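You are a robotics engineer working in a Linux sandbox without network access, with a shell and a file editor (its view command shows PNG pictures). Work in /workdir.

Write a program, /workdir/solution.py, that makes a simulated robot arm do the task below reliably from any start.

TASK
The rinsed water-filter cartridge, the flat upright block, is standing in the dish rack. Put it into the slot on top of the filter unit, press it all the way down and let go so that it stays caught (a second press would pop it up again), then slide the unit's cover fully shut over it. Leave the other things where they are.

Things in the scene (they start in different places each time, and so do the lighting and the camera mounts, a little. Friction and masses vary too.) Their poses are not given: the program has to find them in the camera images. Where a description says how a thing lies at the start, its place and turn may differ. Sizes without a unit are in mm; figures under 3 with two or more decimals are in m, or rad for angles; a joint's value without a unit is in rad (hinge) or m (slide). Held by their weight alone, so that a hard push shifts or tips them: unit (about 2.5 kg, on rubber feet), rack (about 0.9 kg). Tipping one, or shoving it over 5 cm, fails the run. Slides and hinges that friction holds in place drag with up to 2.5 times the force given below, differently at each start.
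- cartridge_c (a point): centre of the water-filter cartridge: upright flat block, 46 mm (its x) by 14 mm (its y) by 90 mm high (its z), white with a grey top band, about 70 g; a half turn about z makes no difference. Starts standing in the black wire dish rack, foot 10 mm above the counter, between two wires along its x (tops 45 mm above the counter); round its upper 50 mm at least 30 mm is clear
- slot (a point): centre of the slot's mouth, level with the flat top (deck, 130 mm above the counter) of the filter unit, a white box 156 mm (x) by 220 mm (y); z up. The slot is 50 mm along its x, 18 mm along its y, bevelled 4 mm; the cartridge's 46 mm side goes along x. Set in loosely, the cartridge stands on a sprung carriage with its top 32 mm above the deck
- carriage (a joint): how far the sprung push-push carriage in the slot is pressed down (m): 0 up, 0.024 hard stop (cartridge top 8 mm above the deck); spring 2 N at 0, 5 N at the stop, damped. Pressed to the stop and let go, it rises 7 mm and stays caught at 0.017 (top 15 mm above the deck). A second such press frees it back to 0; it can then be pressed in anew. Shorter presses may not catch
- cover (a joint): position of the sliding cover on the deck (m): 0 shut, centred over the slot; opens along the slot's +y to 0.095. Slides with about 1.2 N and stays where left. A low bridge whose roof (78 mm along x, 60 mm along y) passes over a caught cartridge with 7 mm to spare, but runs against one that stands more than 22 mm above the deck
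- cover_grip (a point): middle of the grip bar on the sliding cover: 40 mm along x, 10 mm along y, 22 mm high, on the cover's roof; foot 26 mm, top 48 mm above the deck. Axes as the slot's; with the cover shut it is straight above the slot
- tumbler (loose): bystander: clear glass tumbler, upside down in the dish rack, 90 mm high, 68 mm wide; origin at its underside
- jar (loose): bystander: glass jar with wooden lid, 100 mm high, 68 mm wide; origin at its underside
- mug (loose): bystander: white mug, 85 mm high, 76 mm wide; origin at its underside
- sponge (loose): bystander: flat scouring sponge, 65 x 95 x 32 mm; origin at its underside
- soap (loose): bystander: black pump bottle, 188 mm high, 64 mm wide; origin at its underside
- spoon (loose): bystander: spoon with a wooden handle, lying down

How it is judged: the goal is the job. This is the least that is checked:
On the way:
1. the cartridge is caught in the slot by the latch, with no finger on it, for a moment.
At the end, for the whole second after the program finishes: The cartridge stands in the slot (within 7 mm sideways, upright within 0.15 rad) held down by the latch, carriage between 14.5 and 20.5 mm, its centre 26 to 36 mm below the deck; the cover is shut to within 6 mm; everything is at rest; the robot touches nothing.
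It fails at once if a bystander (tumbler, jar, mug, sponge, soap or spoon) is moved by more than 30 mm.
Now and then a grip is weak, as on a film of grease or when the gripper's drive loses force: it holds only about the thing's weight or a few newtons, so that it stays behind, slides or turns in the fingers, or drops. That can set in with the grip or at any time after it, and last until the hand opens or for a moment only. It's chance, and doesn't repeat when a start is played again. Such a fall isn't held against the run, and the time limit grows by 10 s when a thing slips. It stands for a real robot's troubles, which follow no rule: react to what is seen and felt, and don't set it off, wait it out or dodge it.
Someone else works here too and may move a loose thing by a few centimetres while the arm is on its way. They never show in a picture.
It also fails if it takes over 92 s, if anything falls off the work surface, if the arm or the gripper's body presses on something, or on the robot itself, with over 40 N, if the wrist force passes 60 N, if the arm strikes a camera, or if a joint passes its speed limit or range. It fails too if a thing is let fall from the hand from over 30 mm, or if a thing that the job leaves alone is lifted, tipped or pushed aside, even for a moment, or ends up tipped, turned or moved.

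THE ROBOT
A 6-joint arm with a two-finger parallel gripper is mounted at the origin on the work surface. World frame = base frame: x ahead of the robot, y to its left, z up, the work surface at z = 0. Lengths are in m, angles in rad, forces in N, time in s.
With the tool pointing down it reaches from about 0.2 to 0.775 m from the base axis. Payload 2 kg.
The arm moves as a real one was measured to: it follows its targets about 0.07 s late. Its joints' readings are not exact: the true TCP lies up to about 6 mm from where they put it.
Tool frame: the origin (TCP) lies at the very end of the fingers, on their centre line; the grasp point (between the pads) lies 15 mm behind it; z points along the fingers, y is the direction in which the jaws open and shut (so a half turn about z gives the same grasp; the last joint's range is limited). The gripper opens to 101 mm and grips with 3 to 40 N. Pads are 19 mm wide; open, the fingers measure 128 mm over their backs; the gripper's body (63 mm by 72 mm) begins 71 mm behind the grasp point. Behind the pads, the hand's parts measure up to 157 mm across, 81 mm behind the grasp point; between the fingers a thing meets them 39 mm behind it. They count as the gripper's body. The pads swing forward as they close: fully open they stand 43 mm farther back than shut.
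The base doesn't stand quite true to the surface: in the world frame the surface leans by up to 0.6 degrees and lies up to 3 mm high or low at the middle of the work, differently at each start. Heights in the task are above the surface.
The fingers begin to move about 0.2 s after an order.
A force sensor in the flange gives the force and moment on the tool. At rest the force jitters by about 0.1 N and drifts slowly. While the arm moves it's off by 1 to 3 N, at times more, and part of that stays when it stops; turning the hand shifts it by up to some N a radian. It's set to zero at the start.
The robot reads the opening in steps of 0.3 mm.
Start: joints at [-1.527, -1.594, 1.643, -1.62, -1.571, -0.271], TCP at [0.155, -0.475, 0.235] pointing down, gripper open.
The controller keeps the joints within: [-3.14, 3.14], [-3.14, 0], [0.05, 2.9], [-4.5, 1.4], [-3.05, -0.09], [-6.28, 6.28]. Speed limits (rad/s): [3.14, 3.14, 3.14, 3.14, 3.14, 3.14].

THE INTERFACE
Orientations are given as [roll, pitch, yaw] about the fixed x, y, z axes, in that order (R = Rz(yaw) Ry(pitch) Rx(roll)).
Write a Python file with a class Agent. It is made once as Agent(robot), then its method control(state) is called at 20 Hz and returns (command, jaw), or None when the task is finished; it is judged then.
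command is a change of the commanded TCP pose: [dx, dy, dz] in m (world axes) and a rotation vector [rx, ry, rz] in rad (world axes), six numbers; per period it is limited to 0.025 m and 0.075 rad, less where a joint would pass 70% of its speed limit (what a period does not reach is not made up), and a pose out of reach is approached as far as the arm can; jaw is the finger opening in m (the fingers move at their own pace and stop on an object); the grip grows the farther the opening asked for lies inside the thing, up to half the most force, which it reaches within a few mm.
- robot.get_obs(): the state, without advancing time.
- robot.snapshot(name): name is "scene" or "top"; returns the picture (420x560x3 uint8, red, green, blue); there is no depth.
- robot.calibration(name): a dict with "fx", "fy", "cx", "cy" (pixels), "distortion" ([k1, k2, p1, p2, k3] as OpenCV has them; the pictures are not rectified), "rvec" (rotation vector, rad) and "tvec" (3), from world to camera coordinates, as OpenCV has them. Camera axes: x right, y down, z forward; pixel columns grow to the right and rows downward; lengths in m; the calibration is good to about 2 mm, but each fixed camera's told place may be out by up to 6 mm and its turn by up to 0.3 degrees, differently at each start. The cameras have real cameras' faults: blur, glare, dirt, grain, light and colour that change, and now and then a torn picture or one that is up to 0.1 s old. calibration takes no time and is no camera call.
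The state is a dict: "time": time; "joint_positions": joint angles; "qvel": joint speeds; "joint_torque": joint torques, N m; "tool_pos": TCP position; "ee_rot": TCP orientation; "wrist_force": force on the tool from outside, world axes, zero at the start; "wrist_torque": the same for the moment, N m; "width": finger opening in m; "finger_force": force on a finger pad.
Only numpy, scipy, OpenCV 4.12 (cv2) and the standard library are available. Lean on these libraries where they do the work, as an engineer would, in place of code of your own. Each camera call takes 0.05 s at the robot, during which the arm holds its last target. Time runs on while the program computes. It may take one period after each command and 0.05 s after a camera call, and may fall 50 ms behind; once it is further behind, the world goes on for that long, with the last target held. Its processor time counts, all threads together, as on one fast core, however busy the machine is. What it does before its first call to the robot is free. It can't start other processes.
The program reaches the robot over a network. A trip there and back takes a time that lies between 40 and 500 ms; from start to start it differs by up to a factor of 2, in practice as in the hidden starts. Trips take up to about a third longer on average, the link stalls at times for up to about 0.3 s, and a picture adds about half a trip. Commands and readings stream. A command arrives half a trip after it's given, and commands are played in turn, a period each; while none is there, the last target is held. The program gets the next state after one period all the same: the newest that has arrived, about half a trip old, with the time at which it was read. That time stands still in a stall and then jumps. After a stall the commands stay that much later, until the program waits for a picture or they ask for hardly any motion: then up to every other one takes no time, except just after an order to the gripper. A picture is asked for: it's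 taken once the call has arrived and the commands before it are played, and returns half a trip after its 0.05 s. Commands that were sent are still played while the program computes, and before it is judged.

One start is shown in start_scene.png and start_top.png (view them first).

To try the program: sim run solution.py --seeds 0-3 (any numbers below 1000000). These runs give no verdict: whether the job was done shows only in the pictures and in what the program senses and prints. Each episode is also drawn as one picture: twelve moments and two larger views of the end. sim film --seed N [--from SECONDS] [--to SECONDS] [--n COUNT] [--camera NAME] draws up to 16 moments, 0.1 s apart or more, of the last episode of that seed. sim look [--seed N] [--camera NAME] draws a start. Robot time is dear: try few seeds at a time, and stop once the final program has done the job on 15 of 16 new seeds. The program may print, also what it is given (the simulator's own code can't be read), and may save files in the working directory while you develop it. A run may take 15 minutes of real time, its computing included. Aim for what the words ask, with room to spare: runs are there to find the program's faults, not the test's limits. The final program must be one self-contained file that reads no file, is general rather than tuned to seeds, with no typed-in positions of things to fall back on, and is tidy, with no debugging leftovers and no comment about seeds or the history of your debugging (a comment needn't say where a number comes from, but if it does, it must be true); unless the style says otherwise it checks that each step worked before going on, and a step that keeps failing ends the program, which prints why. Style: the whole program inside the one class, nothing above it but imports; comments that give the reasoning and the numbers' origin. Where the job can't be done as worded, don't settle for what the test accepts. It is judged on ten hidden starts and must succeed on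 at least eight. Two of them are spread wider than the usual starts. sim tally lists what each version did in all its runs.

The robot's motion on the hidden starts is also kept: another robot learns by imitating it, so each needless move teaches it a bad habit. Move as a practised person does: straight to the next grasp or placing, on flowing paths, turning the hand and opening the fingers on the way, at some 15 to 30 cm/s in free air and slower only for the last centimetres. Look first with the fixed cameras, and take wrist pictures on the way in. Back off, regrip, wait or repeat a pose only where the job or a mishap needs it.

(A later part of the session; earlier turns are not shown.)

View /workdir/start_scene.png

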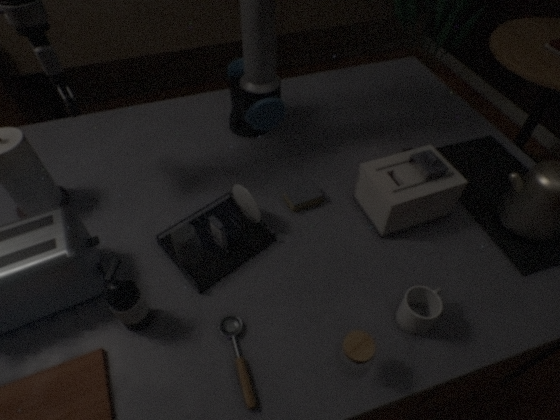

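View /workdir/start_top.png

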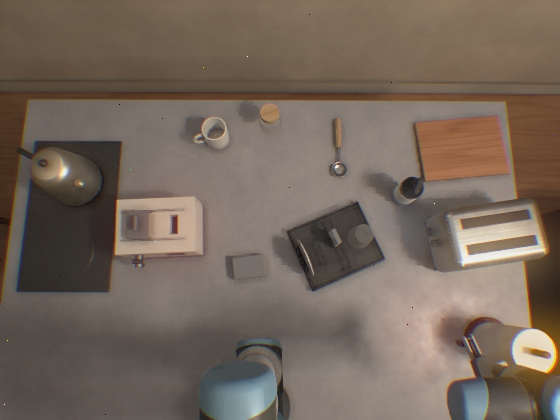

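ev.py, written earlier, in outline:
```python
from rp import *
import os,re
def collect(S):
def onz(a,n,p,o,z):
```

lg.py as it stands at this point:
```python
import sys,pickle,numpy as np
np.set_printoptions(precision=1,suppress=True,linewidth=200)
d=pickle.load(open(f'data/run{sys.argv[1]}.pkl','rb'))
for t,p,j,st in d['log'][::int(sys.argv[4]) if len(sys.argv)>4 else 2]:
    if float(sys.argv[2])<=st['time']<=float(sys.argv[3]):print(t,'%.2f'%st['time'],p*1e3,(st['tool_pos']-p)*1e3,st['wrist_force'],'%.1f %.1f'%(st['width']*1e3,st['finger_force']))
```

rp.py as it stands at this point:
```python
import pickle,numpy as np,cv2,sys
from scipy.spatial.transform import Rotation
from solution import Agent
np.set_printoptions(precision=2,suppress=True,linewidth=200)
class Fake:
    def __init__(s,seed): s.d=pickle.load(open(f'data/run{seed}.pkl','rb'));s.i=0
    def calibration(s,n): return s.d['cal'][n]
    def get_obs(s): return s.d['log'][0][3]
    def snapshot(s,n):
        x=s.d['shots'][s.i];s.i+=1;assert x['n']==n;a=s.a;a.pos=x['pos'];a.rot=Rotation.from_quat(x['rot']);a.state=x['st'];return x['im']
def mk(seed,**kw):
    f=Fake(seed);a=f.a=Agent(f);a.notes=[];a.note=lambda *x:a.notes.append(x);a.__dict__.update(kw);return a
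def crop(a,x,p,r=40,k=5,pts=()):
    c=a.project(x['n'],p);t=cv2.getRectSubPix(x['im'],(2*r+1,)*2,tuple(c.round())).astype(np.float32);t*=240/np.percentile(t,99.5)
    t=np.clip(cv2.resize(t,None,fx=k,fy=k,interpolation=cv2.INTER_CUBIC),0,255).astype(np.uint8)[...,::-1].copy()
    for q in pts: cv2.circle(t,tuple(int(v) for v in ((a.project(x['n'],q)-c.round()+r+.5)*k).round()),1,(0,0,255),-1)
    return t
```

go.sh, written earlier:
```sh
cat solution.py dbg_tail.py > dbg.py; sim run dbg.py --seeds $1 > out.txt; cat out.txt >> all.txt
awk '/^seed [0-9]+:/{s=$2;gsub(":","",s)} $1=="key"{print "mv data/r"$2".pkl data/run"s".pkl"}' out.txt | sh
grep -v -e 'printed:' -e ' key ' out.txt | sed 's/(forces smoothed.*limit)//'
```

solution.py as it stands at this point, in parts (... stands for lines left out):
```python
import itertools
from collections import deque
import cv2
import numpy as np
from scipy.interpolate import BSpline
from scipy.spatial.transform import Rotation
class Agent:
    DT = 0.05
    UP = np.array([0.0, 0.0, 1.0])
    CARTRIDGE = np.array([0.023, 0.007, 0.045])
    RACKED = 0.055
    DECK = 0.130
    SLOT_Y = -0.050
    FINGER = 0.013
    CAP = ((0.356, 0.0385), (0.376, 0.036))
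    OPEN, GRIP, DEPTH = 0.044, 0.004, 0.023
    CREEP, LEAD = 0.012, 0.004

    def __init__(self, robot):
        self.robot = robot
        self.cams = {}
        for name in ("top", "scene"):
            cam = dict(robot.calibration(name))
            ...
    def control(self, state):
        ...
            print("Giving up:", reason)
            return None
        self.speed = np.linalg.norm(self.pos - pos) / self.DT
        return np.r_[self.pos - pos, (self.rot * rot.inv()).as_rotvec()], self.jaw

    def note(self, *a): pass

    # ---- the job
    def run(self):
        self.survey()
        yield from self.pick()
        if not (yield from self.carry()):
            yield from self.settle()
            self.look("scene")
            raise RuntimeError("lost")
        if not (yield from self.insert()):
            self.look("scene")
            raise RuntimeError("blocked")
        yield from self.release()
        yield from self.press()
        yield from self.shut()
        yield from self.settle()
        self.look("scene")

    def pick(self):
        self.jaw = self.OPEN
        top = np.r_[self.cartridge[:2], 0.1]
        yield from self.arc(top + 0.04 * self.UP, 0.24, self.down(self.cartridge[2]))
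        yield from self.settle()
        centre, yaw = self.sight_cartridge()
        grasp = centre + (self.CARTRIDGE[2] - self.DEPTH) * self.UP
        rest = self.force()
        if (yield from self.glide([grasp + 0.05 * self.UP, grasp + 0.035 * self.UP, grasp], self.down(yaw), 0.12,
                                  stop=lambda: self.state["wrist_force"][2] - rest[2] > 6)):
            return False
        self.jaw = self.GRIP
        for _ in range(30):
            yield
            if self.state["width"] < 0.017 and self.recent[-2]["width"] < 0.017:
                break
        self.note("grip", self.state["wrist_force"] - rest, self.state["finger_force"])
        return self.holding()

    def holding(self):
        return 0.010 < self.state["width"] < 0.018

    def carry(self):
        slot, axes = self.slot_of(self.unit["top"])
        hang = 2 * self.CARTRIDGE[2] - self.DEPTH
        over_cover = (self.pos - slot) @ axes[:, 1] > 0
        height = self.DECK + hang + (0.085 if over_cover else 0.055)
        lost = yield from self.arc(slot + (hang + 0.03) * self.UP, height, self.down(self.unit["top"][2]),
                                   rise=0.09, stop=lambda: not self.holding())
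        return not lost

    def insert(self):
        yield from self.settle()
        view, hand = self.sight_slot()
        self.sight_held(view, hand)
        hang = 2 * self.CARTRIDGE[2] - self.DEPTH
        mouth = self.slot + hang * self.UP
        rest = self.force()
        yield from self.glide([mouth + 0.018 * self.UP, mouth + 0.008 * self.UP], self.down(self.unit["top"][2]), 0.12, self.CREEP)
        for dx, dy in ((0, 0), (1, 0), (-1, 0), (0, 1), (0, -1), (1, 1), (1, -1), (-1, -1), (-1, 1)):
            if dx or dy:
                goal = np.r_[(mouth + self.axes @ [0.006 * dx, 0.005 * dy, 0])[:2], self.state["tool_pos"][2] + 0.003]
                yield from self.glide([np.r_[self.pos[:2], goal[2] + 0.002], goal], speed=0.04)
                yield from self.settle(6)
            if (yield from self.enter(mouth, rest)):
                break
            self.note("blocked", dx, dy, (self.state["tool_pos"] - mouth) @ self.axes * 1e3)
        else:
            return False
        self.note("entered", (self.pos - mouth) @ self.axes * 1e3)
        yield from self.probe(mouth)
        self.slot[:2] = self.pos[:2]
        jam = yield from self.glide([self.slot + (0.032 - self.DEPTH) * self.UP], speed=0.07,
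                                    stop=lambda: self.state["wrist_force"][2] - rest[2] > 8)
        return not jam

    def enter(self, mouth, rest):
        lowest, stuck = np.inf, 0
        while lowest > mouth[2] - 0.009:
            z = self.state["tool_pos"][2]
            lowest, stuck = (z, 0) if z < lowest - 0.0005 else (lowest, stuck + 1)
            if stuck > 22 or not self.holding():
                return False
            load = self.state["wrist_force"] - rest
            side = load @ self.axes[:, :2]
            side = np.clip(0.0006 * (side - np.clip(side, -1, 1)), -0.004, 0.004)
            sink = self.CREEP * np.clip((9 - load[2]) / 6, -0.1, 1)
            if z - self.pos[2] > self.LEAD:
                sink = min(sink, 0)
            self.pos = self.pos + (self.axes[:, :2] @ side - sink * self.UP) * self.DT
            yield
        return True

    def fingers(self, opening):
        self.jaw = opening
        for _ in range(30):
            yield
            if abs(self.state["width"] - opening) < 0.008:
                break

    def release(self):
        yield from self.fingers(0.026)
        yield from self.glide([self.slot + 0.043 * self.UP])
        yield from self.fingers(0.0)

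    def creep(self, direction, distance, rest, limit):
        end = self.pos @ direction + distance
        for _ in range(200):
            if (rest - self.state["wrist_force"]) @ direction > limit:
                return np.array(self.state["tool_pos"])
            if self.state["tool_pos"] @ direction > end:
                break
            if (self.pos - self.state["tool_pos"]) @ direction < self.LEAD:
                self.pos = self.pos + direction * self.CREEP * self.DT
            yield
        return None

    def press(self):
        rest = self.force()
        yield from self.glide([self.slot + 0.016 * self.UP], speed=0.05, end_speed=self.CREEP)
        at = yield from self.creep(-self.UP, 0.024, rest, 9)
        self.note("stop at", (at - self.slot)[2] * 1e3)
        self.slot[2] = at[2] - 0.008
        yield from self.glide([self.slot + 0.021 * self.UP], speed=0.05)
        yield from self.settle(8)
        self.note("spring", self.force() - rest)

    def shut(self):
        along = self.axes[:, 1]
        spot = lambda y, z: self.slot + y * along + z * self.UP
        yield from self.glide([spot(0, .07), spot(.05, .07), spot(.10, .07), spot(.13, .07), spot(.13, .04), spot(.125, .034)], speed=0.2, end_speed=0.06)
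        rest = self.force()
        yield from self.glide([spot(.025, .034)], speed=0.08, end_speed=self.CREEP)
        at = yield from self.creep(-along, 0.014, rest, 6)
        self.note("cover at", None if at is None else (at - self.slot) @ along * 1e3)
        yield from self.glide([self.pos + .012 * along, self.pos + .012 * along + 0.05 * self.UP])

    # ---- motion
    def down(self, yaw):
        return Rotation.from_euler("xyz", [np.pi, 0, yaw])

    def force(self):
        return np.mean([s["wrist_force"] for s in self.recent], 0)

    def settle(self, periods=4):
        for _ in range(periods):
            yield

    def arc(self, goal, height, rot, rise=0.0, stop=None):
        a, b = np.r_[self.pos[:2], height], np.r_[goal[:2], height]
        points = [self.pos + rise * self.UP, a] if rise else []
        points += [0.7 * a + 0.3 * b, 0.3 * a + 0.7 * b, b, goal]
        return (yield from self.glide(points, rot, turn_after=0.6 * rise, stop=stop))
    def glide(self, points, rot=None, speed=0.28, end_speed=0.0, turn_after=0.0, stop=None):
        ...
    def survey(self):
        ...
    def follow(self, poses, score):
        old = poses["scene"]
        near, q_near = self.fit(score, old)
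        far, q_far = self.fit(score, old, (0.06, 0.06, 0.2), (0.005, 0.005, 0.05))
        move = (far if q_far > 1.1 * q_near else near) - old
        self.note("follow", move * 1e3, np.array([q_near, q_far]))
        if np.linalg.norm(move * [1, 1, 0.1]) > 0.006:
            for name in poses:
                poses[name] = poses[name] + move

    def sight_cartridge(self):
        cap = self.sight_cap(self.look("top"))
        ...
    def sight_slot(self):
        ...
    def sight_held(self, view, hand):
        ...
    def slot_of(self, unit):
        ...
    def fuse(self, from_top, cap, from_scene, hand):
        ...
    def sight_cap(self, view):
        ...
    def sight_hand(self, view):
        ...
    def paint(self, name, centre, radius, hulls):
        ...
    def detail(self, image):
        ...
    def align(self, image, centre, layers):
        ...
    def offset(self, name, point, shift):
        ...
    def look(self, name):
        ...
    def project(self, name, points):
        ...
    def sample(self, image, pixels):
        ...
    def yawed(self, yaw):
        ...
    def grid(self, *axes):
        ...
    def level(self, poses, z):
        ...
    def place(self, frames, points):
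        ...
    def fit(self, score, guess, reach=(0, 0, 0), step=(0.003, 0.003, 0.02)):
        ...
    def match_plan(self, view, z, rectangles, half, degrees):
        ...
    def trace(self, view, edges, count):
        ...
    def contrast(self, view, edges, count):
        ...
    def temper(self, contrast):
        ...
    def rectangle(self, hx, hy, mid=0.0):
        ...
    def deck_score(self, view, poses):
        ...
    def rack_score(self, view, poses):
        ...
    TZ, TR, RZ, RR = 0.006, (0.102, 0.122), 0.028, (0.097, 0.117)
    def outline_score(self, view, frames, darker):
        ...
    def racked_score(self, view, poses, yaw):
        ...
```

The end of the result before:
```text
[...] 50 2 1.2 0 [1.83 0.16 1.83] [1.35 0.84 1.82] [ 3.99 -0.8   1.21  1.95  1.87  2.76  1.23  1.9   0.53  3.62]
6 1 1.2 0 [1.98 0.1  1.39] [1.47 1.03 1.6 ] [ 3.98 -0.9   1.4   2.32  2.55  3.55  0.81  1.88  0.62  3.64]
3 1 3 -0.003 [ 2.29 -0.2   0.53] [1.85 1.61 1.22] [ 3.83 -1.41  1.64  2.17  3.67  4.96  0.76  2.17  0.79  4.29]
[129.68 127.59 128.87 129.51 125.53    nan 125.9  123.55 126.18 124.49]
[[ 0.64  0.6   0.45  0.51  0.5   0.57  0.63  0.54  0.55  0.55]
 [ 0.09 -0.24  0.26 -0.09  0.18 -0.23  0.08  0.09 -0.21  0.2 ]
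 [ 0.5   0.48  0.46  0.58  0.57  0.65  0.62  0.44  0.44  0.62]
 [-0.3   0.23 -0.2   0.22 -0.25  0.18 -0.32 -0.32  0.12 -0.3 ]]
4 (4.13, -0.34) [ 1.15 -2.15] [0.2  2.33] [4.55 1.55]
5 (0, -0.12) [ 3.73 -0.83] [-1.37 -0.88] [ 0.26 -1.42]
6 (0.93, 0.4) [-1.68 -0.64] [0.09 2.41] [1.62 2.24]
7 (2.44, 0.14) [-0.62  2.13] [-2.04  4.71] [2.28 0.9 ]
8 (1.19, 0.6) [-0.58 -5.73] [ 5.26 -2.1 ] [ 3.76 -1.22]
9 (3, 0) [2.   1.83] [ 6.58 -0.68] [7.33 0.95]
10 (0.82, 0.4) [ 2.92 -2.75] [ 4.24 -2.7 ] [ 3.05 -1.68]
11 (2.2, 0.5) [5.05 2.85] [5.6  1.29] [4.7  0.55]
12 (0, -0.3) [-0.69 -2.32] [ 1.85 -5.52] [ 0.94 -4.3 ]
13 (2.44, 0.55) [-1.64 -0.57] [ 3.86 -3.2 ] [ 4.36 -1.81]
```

```bash
cd /workdir; cat > t12.py <<'E'
from ev import *
def faces(a,v,c,A,reach=2):
    n=v['name'];h=a.CARTRIDGE;sg=np.sign((a.cams[n]['eye']-c)@A);ctr=a.project(n,c);B=BAND
    P=lambda *ax:c+(a.grid(*ax)*h)@A.T;w=(-1,1)
    H=[(P(w,w,w),0),(P([sg[0]],w,w),1),(P(w,w,(B,1)),2),(P(w,w,[1]),3)]
    Ls=[a.paint(n,ctr,30,[(p,float(k==j)) for p,k in H]) for j in range(4)];Ls=[l for l in Ls if l.sum()>5]
    size=len(Ls[0]);patch=a.detail(cv2.getRectSubPix(v['grey']**PW,(size+2*reach,)*2,tuple(ctr)));Ls=np.array([a.detail(l) for l in Ls])
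    basis=np.linalg.qr(Ls.reshape(len(Ls),-1).T)[0].T.reshape(Ls.shape);M=np.sqrt(sum(cv2.matchTemplate(patch,b,cv2.TM_CCORR)**2 for b in basis))
    _,_,_,(x,y)=cv2.minMaxLoc(M[1:-1,1:-1]);m=M[y:y+3,x:x+3];g=a.grid((-1,0,1),(-1,0,1));Y,X=g.T
    k=np.linalg.lstsq(np.c_[X*X,X*Y,Y*Y,X,Y,X*0+1],m.ravel(),rcond=None)[0];f=np.clip(-np.linalg.solve([[2*k[0],k[1]],[k[1],2*k[2]]],k[3:5]),-1,1)
    return onz(a,n,c,-a.offset(n,c,np.array([x,y])+1-reach+f),c[2])
D=collect(TR)
for BAND,PW in((.87,1),(.87,2),(.93,2),(.8,2)):
  O=[]
  for d in D:
    a=d['a'];a.robot.i=0;top=a.look('top');sc=a.look('scene');x=d['X'][0]
    O.append(np.r_[-TR[d['s']][0],((faces(a,top,x[0],d['K'])-x[0])@d['K'])[:2]*1e3,((faces(a,sc,x[2],d['K'])-x[2])@d['K'])[:2]*1e3])
  O=np.array(O);print(BAND,PW,O.mean(0));print(O.T)
E
python3 t12.py
```

```text
0.87 1 [-1.72 -0.41 -0.83 -0.26 -0.36]
[[-4.13  0.   -0.93 -2.44 -1.19 -3.   -0.82 -2.2   0.   -2.44]
 [-0.38  0.35  0.02 -0.83 -1.56  0.03  1.59 -0.34 -1.44 -1.5 ]
 [-0.46 -1.01  0.05 -0.09 -4.02 -0.21 -1.22  0.23  0.22 -1.77]
 [-1.32  1.54  1.54 -1.61  0.78 -0.28 -0.39 -0.61 -2.35  0.13]
 [ 0.47 -0.53 -1.79 -1.36 -0.42 -1.57  0.3  -0.04  1.92 -0.57]]
0.87 2 [-1.72 -0.44 -1.15 -0.16 -0.39]
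[[-4.13  0.   -0.93 -2.44 -1.19 -3.   -0.82 -2.2   0.   -2.44]
 [-0.35  0.53  0.04 -0.92 -2.08 -0.04  1.67 -0.33 -1.52 -1.46]
 [-0.58 -1.66  0.01 -0.08 -5.25 -0.1  -1.49 -0.76  0.29 -1.86]
 [-1.07  1.51  1.44 -1.33  1.39 -0.13 -0.78 -0.59 -2.25  0.24]
 [ 0.49 -0.77 -1.69 -1.5  -0.45 -1.7   0.1  -0.03  2.35 -0.7 ]]
0.93 2 [-1.72 -0.25 -0.56  0.02 -0.57]
[[-4.13  0.   -0.93 -2.44 -1.19 -3.   -0.82 -2.2   0.   -2.44]
 [-0.12  0.8   0.07 -0.92 -0.29  0.1   1.55 -0.49 -1.74 -1.45]
 [-0.23 -2.08 -0.13 -0.09 -1.95 -0.38 -1.83  2.49  0.36 -1.73]
 [-0.73  1.83  2.03 -0.65  1.76  0.56 -2.71 -0.22 -2.08  0.45]
 [ 0.36 -0.83 -2.69 -1.64 -0.75 -1.65 -0.02  0.09  2.33 -0.91]]
0.8 2 [-1.72 -0.4  -1.15 -0.7  -0.2 ]
[[-4.13  0.   -0.93 -2.44 -1.19 -3.   -0.82 -2.2   0.   -2.44]
 [-0.36  0.51  0.06 -0.92 -1.66 -0.04  1.68 -0.35 -1.45 -1.49]
 [-0.7  -1.55 -0.02 -0.09 -5.02 -0.04 -1.49 -1.1   0.3  -1.8 ]
 [-1.52  0.97  0.24 -2.62  0.91 -0.5  -0.87 -1.   -2.55 -0.07]
 [ 0.71 -0.71 -0.89 -1.22 -0.1  -1.72  0.1  -0.16  2.4  -0.42]]
```

```bash
cd /workdir; python3 - <<'E'
t=open('solution.py').read()
t=t.replace("CREEP, LEAD = 0.012, 0.004","CREEP, LEAD = 0.009, 0.003")
a=t.index("    # ---- the job");b=t.index("    def force(self)")
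t=t[:a]+'''    # ---- the job
    def run(self):
        self.survey()
        for _ in range(4):
            if (yield from self.pick()) and (yield from self.carry()) and (yield from self.insert()):
                break
            if (yield from self.look_again()):
                break
        else:
            raise RuntimeError("the cartridge keeps getting out of the fingers")
        yield from self.latch()
        yield from self.shut()

    def pick(self):
        self.jaw = self.OPEN
        top = np.r_[self.cartridge[:2], 0.1]
        yield from self.arc(top + 0.04 * self.UP, 0.24, self.down(self.cartridge[2]))
        yield from self.settle()
        centre, yaw = self.sight_cartridge()
        grasp = centre + (self.CARTRIDGE[2] - self.DEPTH) * self.UP
        if (yield from self.glide([grasp + 0.05 * self.UP, grasp + 0.035 * self.UP, grasp], self.down(yaw), 0.12,
                                  stop=self.resisted(-self.UP, 6))):
            return False
        yield from self.fingers(self.GRIP)
        return self.holding()

    def holding(self):
        return 0.010 < self.state["width"] < 0.018

    def carry(self):
        slot, axes = self.slot_of(self.unit["top"])
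        hang = 2 * self.CARTRIDGE[2] - self.DEPTH
        over_cover = (self.pos - slot) @ axes[:, 1] > 0
        height = self.DECK + hang + (0.085 if over_cover else 0.055)
        lost = yield from self.arc(slot + (hang + 0.03) * self.UP, height, self.down(self.unit["top"][2]),
                                   rise=0.09, stop=lambda: not self.holding())
        return not lost

    def look_again(self):
        self.note("LOST", self.state["tool_pos"], self.state["width"])
        self.jaw = self.OPEN
        yield from self.arc(np.array([0.26, 0.5 * self.pos[1], 0.25]), 0.25, None, rise=max(0.001, 0.2 - self.pos[2]))
        yield from self.settle()
        self.look("top"); self.look("scene")
        raise RuntimeError("lost")

    def insert(self):
        hang = 2 * self.CARTRIDGE[2] - self.DEPTH
        for _ in range(3):
            yield from self.settle()
            self.sight_slot()
            mouth = self.slot + [0.0016, 0, hang]
            if (yield from self.enter(mouth)):
                self.slot[:2] = self.pos[:2]
                jam = yield from self.glide([self.slot + (0.032 - self.DEPTH) * self.UP], speed=0.07, stop=self.resisted(-self.UP, 8))
                if not jam:
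                    yield from self.fingers(0.026)
                    yield from self.glide([self.slot + 0.042 * self.UP])
                    yield from self.fingers(0.0)
                    return True
            if not self.holding():
                return False
            yield from self.glide([np.r_[self.pos[:2], mouth[2] + 0.03]])
        raise RuntimeError("the cartridge does not go into the slot")

    def enter(self, mouth):
        if not self.holding():
            return False
        yield from self.glide([mouth + 0.02 * self.UP, mouth + 0.005 * self.UP], self.down(self.unit["top"][2]), 0.1, self.CREEP)
        depth = mouth[2] - 0.004
        for dx, dy in sorted(itertools.product(range(-3, 4), (0, -1, 1)), key=lambda s: np.hypot(s[0], 2.1 * s[1]))[:13]:
            if dx or dy:
                spot = np.r_[(mouth + self.axes @ [0.003 * dx, 0.003 * dy, 0])[:2], self.pos[2]]
                yield from self.glide([spot], speed=0.03)
            touch = yield from self.creep(-self.UP, self.pos[2] - depth, 3)
            if touch is None:
                self.note("entered", dx, dy)
                return self.holding()
            self.note("blocked", dx, dy, (touch - mouth)[2] * 1e3)
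            yield from self.glide([np.r_[self.pos[:2], touch[2] + 0.003]], speed=0.05)
            if not (dx or dy):
                view = self.look("scene")
                if self.follow(self.unit, lambda c: self.deck_score(view, c)):
                    break
            yield from self.settle()
        return False

    def latch(self):
        for _ in range(3):
            yield from self.glide([self.spot(0, 0.013)], speed=0.06, end_speed=self.CREEP)
            stop = yield from self.creep(-self.UP, 0.012, 7)
            if stop is None:
                raise RuntimeError("the carriage's stop was not felt")
            self.note("stop at", (stop - self.slot)[2] * 1e3)
            self.slot[2] = stop[2] - 0.0075
            yield from self.glide([self.spot(0, 0.023)], speed=0.04, end_speed=0.04)
            path = [self.spot(y, z) for y, z in ((0, .066), (.05, .066), (.1, .066), (.13, .066), (.13, .04), (.124, .034))]
            sprung = lambda: self.state["finger_force"] > 0.3 and 0.019 < self.state["tool_pos"][2] - self.slot[2] < 0.035
            if not (yield from self.glide(path, speed=0.2, end_speed=0.06, stop=sprung)):
                return
            self.note("SPRUNG")
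            yield from self.glide([self.spot(0, 0.066), self.spot(0, 0.042)], end_speed=0.06)
        raise RuntimeError("the latch does not catch")

    def spot(self, y, z):
        return self.slot + self.axes @ [0, y, z]

    def shut(self):
        along = self.axes[:, 1]
        yield from self.glide([self.spot(.023, .034)], speed=0.09, end_speed=self.CREEP, stop=self.resisted(-along, 10))
        at = yield from self.creep(-along, 0.012, 3.5)
        self.note("cover at", None if at is None else (at - self.slot) @ along * 1e3)
        yield from self.glide([self.pos + .012 * along, self.pos + .012 * along + 0.05 * self.UP])

    # ---- motion
    def fingers(self, opening):
        self.jaw = opening
        closing = opening < self.state["width"]
        for _ in range(30):
            yield
            if abs(self.state["width"] - opening) < 0.006 or (closing and self.state["finger_force"] > 8):
                break

    def resisted(self, direction, limit):
        rest = self.force()
        return lambda: (rest - self.state["wrist_force"]) @ direction > limit

    def creep(self, direction, distance, limit):
        start, blocked = self.pos @ direction, self.resisted(direction, limit)
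        for _ in range(200):
            if blocked():
                return np.array(self.state["tool_pos"])
            reached = max(start, self.state["tool_pos"] @ direction)
            if reached > start + distance:
                break
            if self.pos @ direction - reached < self.LEAD:
                self.pos = self.pos + direction * self.CREEP * self.DT
            yield
        return None

    def down(self, yaw):
        return Rotation.from_euler("xyz", [np.pi, 0, (yaw + np.pi / 2) % np.pi - np.pi / 2])

'''+t[b:]
t=t.replace("""                poses[name] = poses[name] + move
""","""                poses[name] = poses[name] + move
            return True
        return False
""")
open('solution.py','w').write(t)
E
sh go.sh 14-29 | grep -v -e drawn -e fuse -e survey
```

```text
seed 14: ran (20.85 s, 0.07 s of it while the program computed)
  peaks : {'wrist_N': 21.58, 'joint_speed': 0.24}
    3.7 cap [-2.14  0.19] 0.77
    3.7 hand [ 1.04 -1.92] 0.62
    3.7 follow [  0.56   0.19 -15.  ] [2.64 2.64]
    3.7 cart [-0.19  0.56  1.25] [-0.55  0.43 -2.5 ] [3.14 3.14]
    8.5 cap [-5.12  0.05] 0.52
    8.5 hand [ 1.9  -3.84] 0.56
    8.5 follow [ 0.38  0.   -5.  ] [2.1 2.1]
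    10.9 entered 0 0
    14.9 stop at 8.086028318759112
    18.8 cover at 18.76319332495857
seed 15: ran (23.16 s, 0.07 s of it while the program computed)
  peaks : {'wrist_N': 25.13, 'joint_speed': 0.23}
    4.4 cap [-0.71 -3.69] 0.42
    4.4 hand [ 1.74 -0.89] 0.46
    4.4 follow [-0.75 -1.5  -6.25] [2.57 2.57]
    4.4 cart [ -2.42  -2.26 -10.  ] [-2.73 -2.65 -5.  ] [2.42 2.5 ]
    9.2 cap [-1.29 -1.78] 0.69
    9.2 hand [ 0.12 -1.31] 0.79
    9.2 follow [ 0.19 -0.19  2.5 ] [2.42 2.41]
    11.7 blocked 0 0 -3.6313255427254387
    11.9 follow [0.38 0.   3.75] [2.28 2.28]
    13.2 entered -1 0
    17.2 stop at 6.364520007618168
    21.1 cover at 17.10214327407167
seed 16: ran (21.52 s, 0.06 s of it while the program computed)
  peaks : {'wrist_N': 24.42, 'joint_speed': 0.23}; upsets: ['unit was moved 20 mm at 8.0 s']
    3.4 cap [1.01 1.95] 0.81
    3.4 hand [2.29 0.69] 0.59
    3.4 follow [0.38 2.25 2.5 ] [1.9  1.89]
    3.4 cart [-1.4   2.18  2.5 ] [-2.1   2.46  3.75] [2.3  2.35]
    8.2 cap [0.72 0.89] 0.59
    8.2 hand [3.24 0.28] 0.59
    8.2 follow [19.64 -4.24  0.  ] [0.87 1.91]
    11.0 entered 0 0
    15.5 stop at 6.55863653810157
    19.3 cover at 20.28905342230427
seed 17: ran (23.54 s, 0.07 s of it while the program computed)
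  peaks : {'wrist_N': 26.01, 'joint_speed': 0.24}
    4.2 cap [-4.37  2.56] 0.68
    4.2 hand [ 1.74 -0.85] 0.8
    4.2 follow [0.  0.  2.5] [2.35 2.35]
    4.2 cart [ 0.89  1.68 15.  ] [50.69  4.93 -1.25] [0.39 0.76]
    8.9 cap [-3.5   2.88] 0.78
    8.9 hand [ 0.76 -0.48] 0.74
    8.9 follow [0.19 0.   2.5 ] [2.47 2.47]
    10.9 blocked 0 0 -2.9031945760961406
    11.1 follow [ 0.   -0.37  0.  ] [2.26 2.26]
    12.3 blocked -1 0 -2.782124622873694
    13.8 entered 1 0
    17.8 stop at 7.680543895729502
    21.5 cover at 18.415876512500937
seed 18: ran (22.57 s)
  peaks : {'wrist_N': 21.38, 'joint_speed': 0.22}; upsets: ['unit was moved 35 mm at 8.8 s']
    2.8 cap [-1.96 -0.74] 0.63
    2.8 hand [1.68 0.62] 0.66
    2.8 follow [-0.19  1.13 11.25] [1.88 1.87]
    2.8 cart [-2.06  0.56 -3.75] [ 14.38 -14.13  -3.75] [0.23 0.48]
    7.6 cap [-1.24 -0.73] 0.65
    7.6 hand [3.01 0.08] 0.63
    7.6 follow [ 0.   -0.19 -1.25] [2.14 2.14]
    9.1 blocked 0 0 3.0934601536264648
    9.3 follow [30.34 16.69 -3.13] [0.16 2.25]
    10.2 cap [-1.25 -0.71] 0.64
    10.2 hand [ 3.05 -0.08] 0.63
    10.2 follow [-0.19  0.   -3.75] [2.36 2.35]
    12.8 entered 0 0
    16.7 stop at 8.979971961252497
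    20.5 cover at 17.96907446348178
seed 19: ran (21.92 s, 0.06 s of it while the program computed)
  peaks : {'wrist_N': 27.34, 'joint_speed': 0.23}
    2.9 cap [-3.93 -2.61] 0.62
    2.9 hand [ 0.37 -2.69] 0.66
    2.9 follow [ 0.56 -0.19 -1.25] [2.56 2.56]
    2.9 cart [-1.35  0.93 10.  ] [-2.35  1.15 10.  ] [2.6  2.63]
    8.4 cap [-2.67 -1.24] 0.7
    8.4 hand [ 1.15 -3.22] 0.67
    8.4 follow [ 0.    0.   -1.25] [1.98 1.98]
    11.1 entered 0 0
    15.8 stop at 7.144563566289036
    19.7 cover at 17.706852703116333
seed 20: ran (23.02 s, 0.05 s of it while the program computed)
  peaks : {'wrist_N': 51.7, 'joint_speed': 0.22}; upsets: ['unit was moved 26 mm at 7.8 s']
    3.2 cap [ 2.11 -0.91] 0.86
    3.2 hand [-1.13 -0.65] 0.79
    3.2 follow [-1.5   2.25 31.25] [3.05 3.04]
    3.2 cart [-2.18  1.78 25.  ] [-10.19   3.08  11.25] [2.35 2.58]
    7.9 cap [ 0.53 -0.18] 0.62
    7.9 hand [ 0.24 -1.05] 0.53
    7.9 follow [-19.31  15.94 -10.  ] [2.27 2.27]
    10.6 blocked 0 0 -2.578484586265195
    10.9 follow [-1.31 -0.37 10.  ] [2.41 2.41]
    12.5 entered -1 0
    13.6 cap [-0.09  0.21] 0.69
    13.6 hand [ 0.26 -1.25] 0.56
    13.6 follow [-0.94 -0.19  0.  ] [2.46 2.46]
    16.1 entered 0 0
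    17.5 cap [-0.11  0.14] 0.7
    17.5 hand [ 0.33 -0.99] 0.56
    17.5 follow [-1.13 -0.56  7.5 ] [2.47 2.47]
    20.0 entered 0 0
    Giving up: the cartridge does not go into the slot
seed 21: ran (11.21 s, 0.06 s of it while the program computed)
  peaks : {'wrist_N': 3.25, 'joint_speed': 0.24}
    4.2 cap [-4.12 -3.4 ] 0.59
    4.2 hand [ 0.92 -3.2 ] 0.58
    4.2 follow [ 2.25  0.75 22.5 ] [1.47 1.46]
    4.2 cart [ -0.94  -0.19 -40.  ] [ -1.66   0.11 -40.  ] [1.94 1.95]
    7.1 LOST [0.6  0.09 0.1 ] 0.005423
    Giving up: lost
seed 22: ran (31.35 s)
  peaks : {'wrist_N': 25.99, 'joint_speed': 0.22}
    3.2 cap [2.36 0.06] 0.65
    3.2 hand [ 0.8  -2.84] 0.77
    3.2 follow [-0.38 -0.56  2.5 ] [2.21 2.21]
    3.2 cart [-1.92  2.78  0.  ] [-3.24  3.05 -1.25] [3.45 3.54]
    8.7 cap [-1.49 -0.68] 0.58
    8.7 hand [ 1.15 -3.21] 0.5
    8.7 follow [  0.56   0.56 -13.75] [2.41 2.41]
    11.0 blocked 0 0 -0.8803321330675684
    11.2 follow [  0.38   0.19 -12.5 ] [2.27 2.27]
    12.7 blocked -1 0 -0.7456183126058891
    14.2 blocked 1 0 -1.0364658019176576
    15.7 blocked -2 0 -0.7560676131647959
    17.3 blocked 2 0 -0.6471762834370787
    18.7 blocked 0 -1 -0.6694359846622644
    20.5 entered 0 1
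    25.1 stop at 5.445390007702667
    29.1 cover at 17.611080212210876
seed 23: ran (22.64 s, 0.06 s of it while the program computed)
  peaks : {'wrist_N': 25.56, 'joint_speed': 0.24}; upsets: ['unit was moved 27 mm at 2.7 s']
    4.1 cap [ 1.17 -0.86] 0.65
    4.1 hand [ 1.54 -2.07] 0.8
    4.1 follow [-1.5  0.  -5. ] [2.71 2.71]
    4.1 cart [-2.07 -3.07 -7.5 ] [-2.36 -3.31 -5.  ] [3.82 3.92]
    9.1 cap [3.07 0.32] 0.7
    9.1 hand [ 0.88 -2.63] 0.8
    9.1 follow [21.4  16.86  3.12] [0.04 2.49]
    11.9 entered 0 0
    16.3 stop at 8.288537976426008
    20.5 cover at 16.762764817459594
seed 24: ran (23.6 s, 0.07 s of it while the program computed)
  peaks : {'wrist_N': 32.61, 'joint_speed': 0.22}; upsets: ['unit was moved 35 mm at 8.1 s']
    3.1 cap [-4.19  1.43] 0.67
    3.1 hand [ 1.12 -0.81] 0.63
    3.1 follow [ 1.13  0.19 10.  ] [2.31 2.3 ]
    3.1 cart [0.56 0.19 5.  ] [1.26 0.05 5.  ] [3.21 3.21]
    8.3 cap [-6.3   4.51] 0.43
    8.3 hand [ 1.03 -1.11] 0.76
    8.3 follow [-31.55 -14.64   0.  ] [0.1  2.59]
    10.7 blocked 0 0 0.006034284421779779
    10.9 follow [-0.56 -0.37  0.  ] [2.48 2.48]
    12.8 entered -1 0
    17.3 stop at 7.1016930824662765
    21.3 cover at 17.074129420926095
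seed 25: ran (31.91 s, 0.06 s of it while the program computed)
  peaks : {'wrist_N': 31.16, 'joint_speed': 0.34}
    4.2 cap [1.12 1.75] 0.64
    4.2 hand [-0.02 -0.39] 0.65
    4.2 follow [-0.56  4.31  0.  ] [2.57 2.57]
    4.2 cart [ 0.22  2.2  -5.  ] [-0.45  2.63 -2.5 ] [2.23 2.27]
    9.4 cap [-1.16  2.62] 0.55
    9.4 hand [-0.85 -1.06] 0.75
    9.4 follow [ 0.37 -0.19 -5.  ] [2.12 2.12]
    11.2 blocked 0 0 -0.3551659062460688
    11.4 follow [ 0.37 -0.19 -8.75] [1.97 1.97]
    12.6 blocked -1 0 -0.4817196092988807
    13.9 blocked 1 0 -0.4083546659828241
    15.2 blocked -2 0 -0.4128301201224982
    16.7 blocked 2 0 -0.30972034380352675
    17.9 blocked 0 -1 -0.34767086631284916
    19.2 blocked 0 1 -0.6675992691179689
    20.4 blocked -1 -1 -0.2662598270234684
    22.1 entered -1 1
    26.0 stop at 7.450902334797727
    29.8 cover at 17.216133392032496
seed 26: ran (21.72 s, 0.06 s of it while the program computed)
  peaks : {'wrist_N': 18.91, 'joint_speed': 0.23}
    4.0 cap [-0.66  3.06] 0.69
    4.0 hand [ 2.95 -1.08] 0.65
    4.0 follow [-0.19 -1.5  18.75] [2.24 2.24]
    4.0 cart [-3.62 -1.62 -2.5 ] [-5.64 -1.29  0.  ] [1.89 2.03]
    8.9 cap [0.01 3.51] 0.79
    8.9 hand [ 2.97 -0.96] 0.76
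    8.9 follow [0.56 0.   6.25] [2.61 2.61]
    11.3 entered 0 0
    15.7 stop at 6.5136420960502655
    19.6 cover at 17.294176818730932
seed 27: ran (11.67 s, 0.06 s of it while the program computed)
  peaks : {'wrist_N': 2.52, 'joint_speed': 0.34}; upsets: ['unit was moved 32 mm at 4.5 s']
    5.2 cap [ 1.39 -2.87] 0.62
    5.2 hand [ 2.06 -0.03] 0.7
    5.2 follow [-22.51  68.11  71.87] [0.35 0.61]
    5.2 cart [-0.04 -1.85  3.75] [ 2.   -6.63  5.  ] [0.42 0.5 ]
    7.7 LOST [0.23 0.35 0.07] 0.008294
    Giving up: lost
seed 28: ran (22.55 s, 0.05 s of it while the program computed)
  peaks : {'wrist_N': 29.53, 'joint_speed': 0.29}
    4.5 cap [-3.26  0.8 ] 0.6
    4.5 hand [ 3.37 -2.01] 0.59
    4.5 follow [-0.75  0.   12.5 ] [2.67 2.67]
    4.5 cart [-0.34 -2.    1.25] [-0.35 -2.41  1.25] [3.09 3.12]
    10.0 cap [-2.95 -0.01] 0.7
    10.0 hand [ 3.26 -1.98] 0.77
    10.0 follow [ 0.56  0.19 -2.5 ] [2.01 2.01]
    12.6 entered 0 0
    16.8 stop at 8.141781948259542
    20.4 cover at 19.49909255142108
seed 29: ran (20.98 s, 0.05 s of it while the program computed)
  peaks : {'wrist_N': 23.99, 'joint_speed': 0.27}
    4.1 cap [-1.22  0.88] 0.47
    4.1 hand [0.78 1.07] 0.86
    4.1 follow [ 0.38 -0.56  0.  ] [1.82 1.82]
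    4.1 cart [ -0.19  -0.75 -12.5 ] [  1.1   -1.72 -13.75] [1.15 1.16]
    8.9 cap [-0.83 -1.33] 0.77
    8.9 hand [-0.63  1.1 ] 0.73
    8.9 follow [ 0.38  0.37 -2.5 ] [1.58 1.58]
    11.3 entered 0 0
    15.1 stop at 9.20989303752523
    18.8 cover at 18.397514130657406
16 run
```

```bash
cd /workdir; cp data/run1[4-9].pkl data/run2?.pkl keep/; python3 lg.py 20 10.2 13.6 2; python3 lg.py 21 5.8 7.3 1; cat > t13.py <<'E'
from rp import *
T=[]
for s in eval(sys.argv[1]):
    a=mk(s);a.survey();S=a.robot.d['shots'];C=a.grid(*[(-1,1)]*3)*a.CARTRIDGE
    D=lambda n:a.place(a.level(a.unit[n][None],.13),np.r_[a.rectangle(.078,.11)[:,0],a.rectangle(.027,.011,-.05)[:,0]])[0]
    K=lambda n:a.place(a.level(a.rack[n][None],.028),a.rectangle(.097,.117)[:,0])[0]
    r=[crop(a,S[1],np.r_[a.unit['scene'][:2],.13],58,3,D('scene')),crop(a,S[1],np.r_[a.rack['scene'][:2],.03],58,3,K('scene')),crop(a,S[3],np.r_[a.rack['scene'][:2],.03],58,3,K('scene'))]
    if S[4]['tag'].startswith('insert'):
        a.sight_cartridge();v,h=a.sight_slot();r+=[crop(a,S[4],a.pos+[0,0,.36],58,3),crop(a,S[5],a.pos,58,3,np.r_[D('scene'),a.pos+h-[0,0,.022]+C@a.axes.T])]
    else: r+=[crop(a,S[i],np.r_[a.rack['scene'][:2],.03],58,3) for i in(4,5)]
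    T.append(np.hstack(r));print(s,a.notes[0],a.unit,[n for n in a.notes if 'fuse' in n[0]])
cv2.imwrite('pics/z.png',np.vstack(T))
E
python3 t13.py 20,21,27,22,25
```

View /workdir/pics/z.png

```text
insert/enter/creep 10.28 [478.6 197.4 189.3] [-0.1 -0.   3. ] [-4.8 -8.  -0.1] 13.4 18.8
insert/enter/creep 10.39 [478.6 197.4 188.4] [-0.   0.   2.9] [-4.8 -8.   0.3] 13.4 18.8
insert/enter/creep 10.51 [478.6 197.4 187.5] [0.1 0.  2.9] [-5.  -7.8  2.7] 13.4 19.3
insert/enter/creep 10.59 [478.6 197.4 186.6] [0.1 0.  3.4] [-5.1 -8.   2.8] 13.4 19.7
insert/enter/glide 10.65 [478.6 197.4 190. ] [ 0.1  0.1 -0.4] [-5.3 -7.5  2.9] 13.4 20.0
insert/enter/glide 10.82 [478.6 197.4 192.8] [ 0.1  0.  -4.6] [-5.5 -7.9  3.3] 13.4 21.2
insert/enter/settle 11.30 [478.6 197.4 192.8] [-0.   0.  -0.1] [-5.6 -8.  -0.4] 13.4 21.7
insert/enter/settle 11.40 [478.6 197.4 192.8] [-0.  -0.  -0.1] [-5.5 -8.1 -0.3] 13.4 21.7
insert/enter/glide 11.47 [477.2 196.9 192.8] [ 1.4  0.5 -0.1] [-5.5 -8.  -0.4] 13.4 21.7
insert/enter/glide 11.60 [475.8 196.4 192.8] [ 2.8  1.  -0.1] [-5.6 -7.9 -0.4] 13.4 21.7
insert/enter/creep 11.69 [475.8 196.4 191.9] [2.8 1.  0.8] [-5.1 -7.8 -0.3] 13.4 21.7
insert/enter/creep 11.76 [475.8 196.4 191. ] [2.4 0.8 1.7] [-5.1 -8.1 -0.6] 13.4 21.7
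insert/enter/creep 11.91 [475.8 196.4 190.1] [0.1 0.1 2.6] [-5.4 -8.1 -0.2] 13.4 21.7
insert/enter/creep 12.01 [475.8 196.4 189.2] [-0.   0.   2.8] [-5.3 -8.1 -0.5] 13.4 21.7
insert/enter/creep 12.11 [475.8 196.4 188.3] [-0.  -0.   2.9] [-5.3 -8.4 -0.6] 13.4 21.7
insert/enter/creep 12.20 [475.8 196.4 187.4] [-0.1  0.   3.1] [-5.6 -8.4 -0.4] 13.4 21.7
insert/enter/creep 12.31 [475.8 196.4 186.5] [-0. -0.  3.] [-5.5 -8.6 -0.2] 13.4 21.7
insert/enter/creep 12.38 [475.8 196.4 185.6] [-0.  -0.   3.3] [-5.7 -8.4 -0.1] 13.4 21.7
insert/glide 12.49 [475.8 196.4 184. ] [-0.1 -0.   3.9] [-6.2 -8.1 -0.7] 13.4 21.7
insert/glide 12.57 [475.8 196.4 178. ] [-0.   0.   9.1] [-6.1 -7.9  0.5] 13.4 21.9
insert/glide 12.66 [475.8 196.4 171.2] [ 0.1  0.  15.4] [-6.1 -8.   3.1] 13.4 22.7
insert/glide 12.80 [475.8 196.4 164.4] [ 0.2  0.1 20.9] [-5.8 -7.7  3.7] 13.4 24.0
insert/glide 12.91 [475.8 196.4 173.7] [1.3 0.4 9.1] [-11.1  -6.7  43.6] 13.4 27.7
insert/glide 13.01 [475.8 196.4 188.6] [  2.5   0.8 -10. ] [-9.3 -4.6 50.2] 13.4 27.1
insert/glide 13.07 [475.8 196.4 205.1] [  2.7   0.8 -30. ] [-8.1 -4.3 50.7] 13.4 27.1
insert/glide 13.19 [475.8 196.4 216.2] [  2.1   0.7 -45.2] [-2.5 -6.2 13.7] 13.4 21.8
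insert/glide 13.28 [475.8 196.4 221.7] [ -0.3  -0.  -44.7] [-5.1 -7.9 -2.1] 13.4 19.6
insert/settle 13.37 [475.8 196.4 222.4] [ -0.2  -0.  -32.8] [-5.3 -8.  -1.9] 13.4 19.6
insert/settle 13.47 [475.8 196.4 222.4] [  0.1   0.  -16.9] [-5.2 -8.2  0. ] 13.4 19.6
insert/enter/glide 13.57 [476.  196.4 221.8] [-0.1  0.  -4.8] [-5.5 -7.4 -0.6] 13.4 19.6
pick/fingers 5.83 [604.5  90.9  73.5] [ 0.1  0.1 20.1] [-0.   0.2  0.1] 44.0 0.0
pick/fingers 5.85 [604.5  90.9  73.5] [ 0.1  0.1 18.1] [-0.4  0.3 -0. ] 44.0 0.0
pick/fingers 5.90 [604.5  90.9  73.5] [-0.   0.  12.4] [-0.9  0.6 -0.3] 44.0 0.0
pick/fingers 5.97 [604.5  90.9  73.5] [-0.1  0.   6. ] [-1.7 -0.2 -0.1] 44.0 0.0
pick/fingers 6.02 [604.5  90.9  73.5] [-0.2 -0.   2.6] [-1.   0.7  0.5] 44.0 0.0
pick/fingers 6.07 [604.5  90.9  73.5] [-0.2  0.   0.7] [-1.4  0.8  0.1] 44.0 0.0
pick/fingers 6.12 [604.5  90.9  73.5] [-0.2 -0.  -0.1] [-0.9  1.   0.1] 44.0 0.0
pick/fingers 6.18 [604.5  90.9  73.5] [-0.1  0.  -0.1] [-1.   1.   0.6] 44.0 0.0
pick/fingers 6.22 [604.5  90.9  73.5] [-0.   0.  -0.1] [-1.1  0.6  0.6] 44.0 0.0
pick/fingers 6.27 [604.5  90.9  73.5] [-0.  0. -0.] [-1.2  0.7  0.5] 42.7 0.0
pick/fingers 6.33 [604.5  90.9  73.5] [ 0. -0. -0.] [-1.3  0.5  0.3] 35.7 0.0
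pick/fingers 6.38 [604.5  90.9  73.5] [-0.  0. -0.] [-1.2  0.6  0.3] 29.3 0.0
pick/fingers 6.43 [604.5  90.9  73.5] [-0.  0. -0.] [-1.   0.7  0.2] 22.0 0.0
pick/fingers 6.48 [604.5  90.9  73.5] [-0. -0. -0.] [-1.1  0.4  0.6] 15.6 0.2
carry/arc/glide 6.53 [604.5  90.9  75.5] [ 0.1 -0.1 -1.8] [-1.1  1.   2.8] 13.4 18.4
carry/arc/glide 6.58 [604.5  90.9  77.4] [ 0.1 -0.1 -3.7] [-1.3  0.4  2.3] 13.4 18.4
carry/arc/glide 6.62 [604.5  90.9  80.2] [ 0.1 -0.1 -6.5] [-1.1  0.3  2.3] 13.4 18.5
carry/arc/glide 6.67 [604.5  90.9  85.1] [  0.1  -0.  -11.4] [-1.1  0.3  2.4] 13.4 18.5
carry/arc/glide 6.72 [604.5  90.9  91.6] [  0.   -0.2 -18. ] [-1.5 -0.8  1.1] 13.7 7.7
carry/arc/glide 6.78 [604.5  90.9  99.5] [ -0.1  -0.2 -25.9] [-1.6 -0.7 -0.2] 13.7 4.5
carry/arc/glide 6.83 [604.5  90.8 108.9] [ -0.2  -0.1 -34.5] [-1.6 -0.1 -1.1] 13.7 4.3
carry/arc/glide 6.88 [604.5  90.8 119.7] [ -0.2  -0.1 -43.6] [-0.8  0.1 -0.8] 13.7 4.1
carry/arc/glide 6.93 [604.5  90.7 132. ] [ -0.1   0.1 -53.4] [-0.5  0.4 -1.5] 13.7 3.8
carry/arc/glide 6.96 [604.4  90.4 145.6] [ -0.2   0.3 -65.3] [-1.   0.9 -1.8] 13.7 3.6
carry/arc/glide 7.01 [604.4  90.1 159.3] [ -0.2   0.7 -74.4] [-1.   1.5 -1.8] 13.7 3.8
carry/arc/glide 7.08 [604.3  89.5 173. ] [ -0.    1.4 -78. ] [-0.7  0.3 -2.2] 13.7 3.6
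look_again/arc/glide 7.13 [604.2  89.5 186.7] [  0.1   1.4 -83.1] [-0.3  1.5 -1.9] 5.4 0.0
look_again/arc/glide 7.17 [603.6  89.4 200.4] [  0.8   1.5 -88.5] [ 0.1  1.6 -1.1] 4.1 0.0
look_again/arc/glide 7.23 [601.4  89.1 214. ] [  2.9   1.6 -88.8] [-0.2  1.8 -1.1] 4.1 0.0
look_again/arc/glide 7.28 [596.6  88.5 226.8] [  7.8   2.1 -88.8] [-0.1  0.2 -2.7] 4.1 0.0
20 ('survey', array([2.65, 2.9 , 3.32, 2.8 , 2.82]), array([ 0.06, -1.14, -5.  ]), array([ -0.11,  -1.21, -23.75])) {'top': array([0.46, 0.24, 0.33]), 'scene': array([0.46, 0.24, 0.32])} [('fuse dz -4.3', array([-1.45,  1.13,  0.12,  0.13, -0.68, -0.07,  0.5 ])), ('fuse dz -4.6', array([-1.54,  1.01, -0.1 ,  0.1 , -0.6 ,  0.06,  0.55]))]
21 ('survey', array([2.74, 1.68, 3.6 , 1.68, 2.08]), array([14.51,  4.22, 11.25]), array([ 4.84, -0.02, -1.25])) {'top': array([ 0.57, -0.21, -0.27]), 'scene': array([ 0.56, -0.21, -0.27])} []
27 ('survey', array([ 2.92,  2.13,  1.45,  0.54, -0.04]), array([19.84, -7.78, -2.5 ]), array([0.59, 2.75, 5.  ])) {'top': array([ 0.45,  0.22, -0.21]), 'scene': array([ 0.45,  0.23, -0.2 ])} []
22 ('survey', array([2.98, 2.71, 3.12, 2.39, 2.53]), array([ 6.64, -2.52, -2.5 ]), array([  3.67,   2.27, -21.25])) {'top': array([0.56, 0.29, 0.23]), 'scene': array([0.56, 0.29, 0.23])} [('fuse dz -3.2', array([-1.08,  0.79,  0.01,  0.14, -0.48, -0.01,  0.35])), ('fuse dz -3.9', array([-1.31,  1.01,  0.28,  0.31, -0.61, -0.17,  0.34]))]
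25 ('survey', array([2.82, 2.41, 2.91, 2.52, 2.56]), array([-14.51,   2.53,   0.  ]), array([ 4.97,  0.28, 11.25])) {'top': array([ 0.41, -0.18,  0.21]), 'scene': array([ 0.41, -0.18,  0.2 ])} [('fuse dz -2.9', array([-0.95,  0.52, -0.34, -0.08, -0.31,  0.2 ,  0.43])), ('fuse dz -1.4', array([-0.48,  0.38,  0.62, -0.05, -0.23, -0.37,  0.22]))]
```

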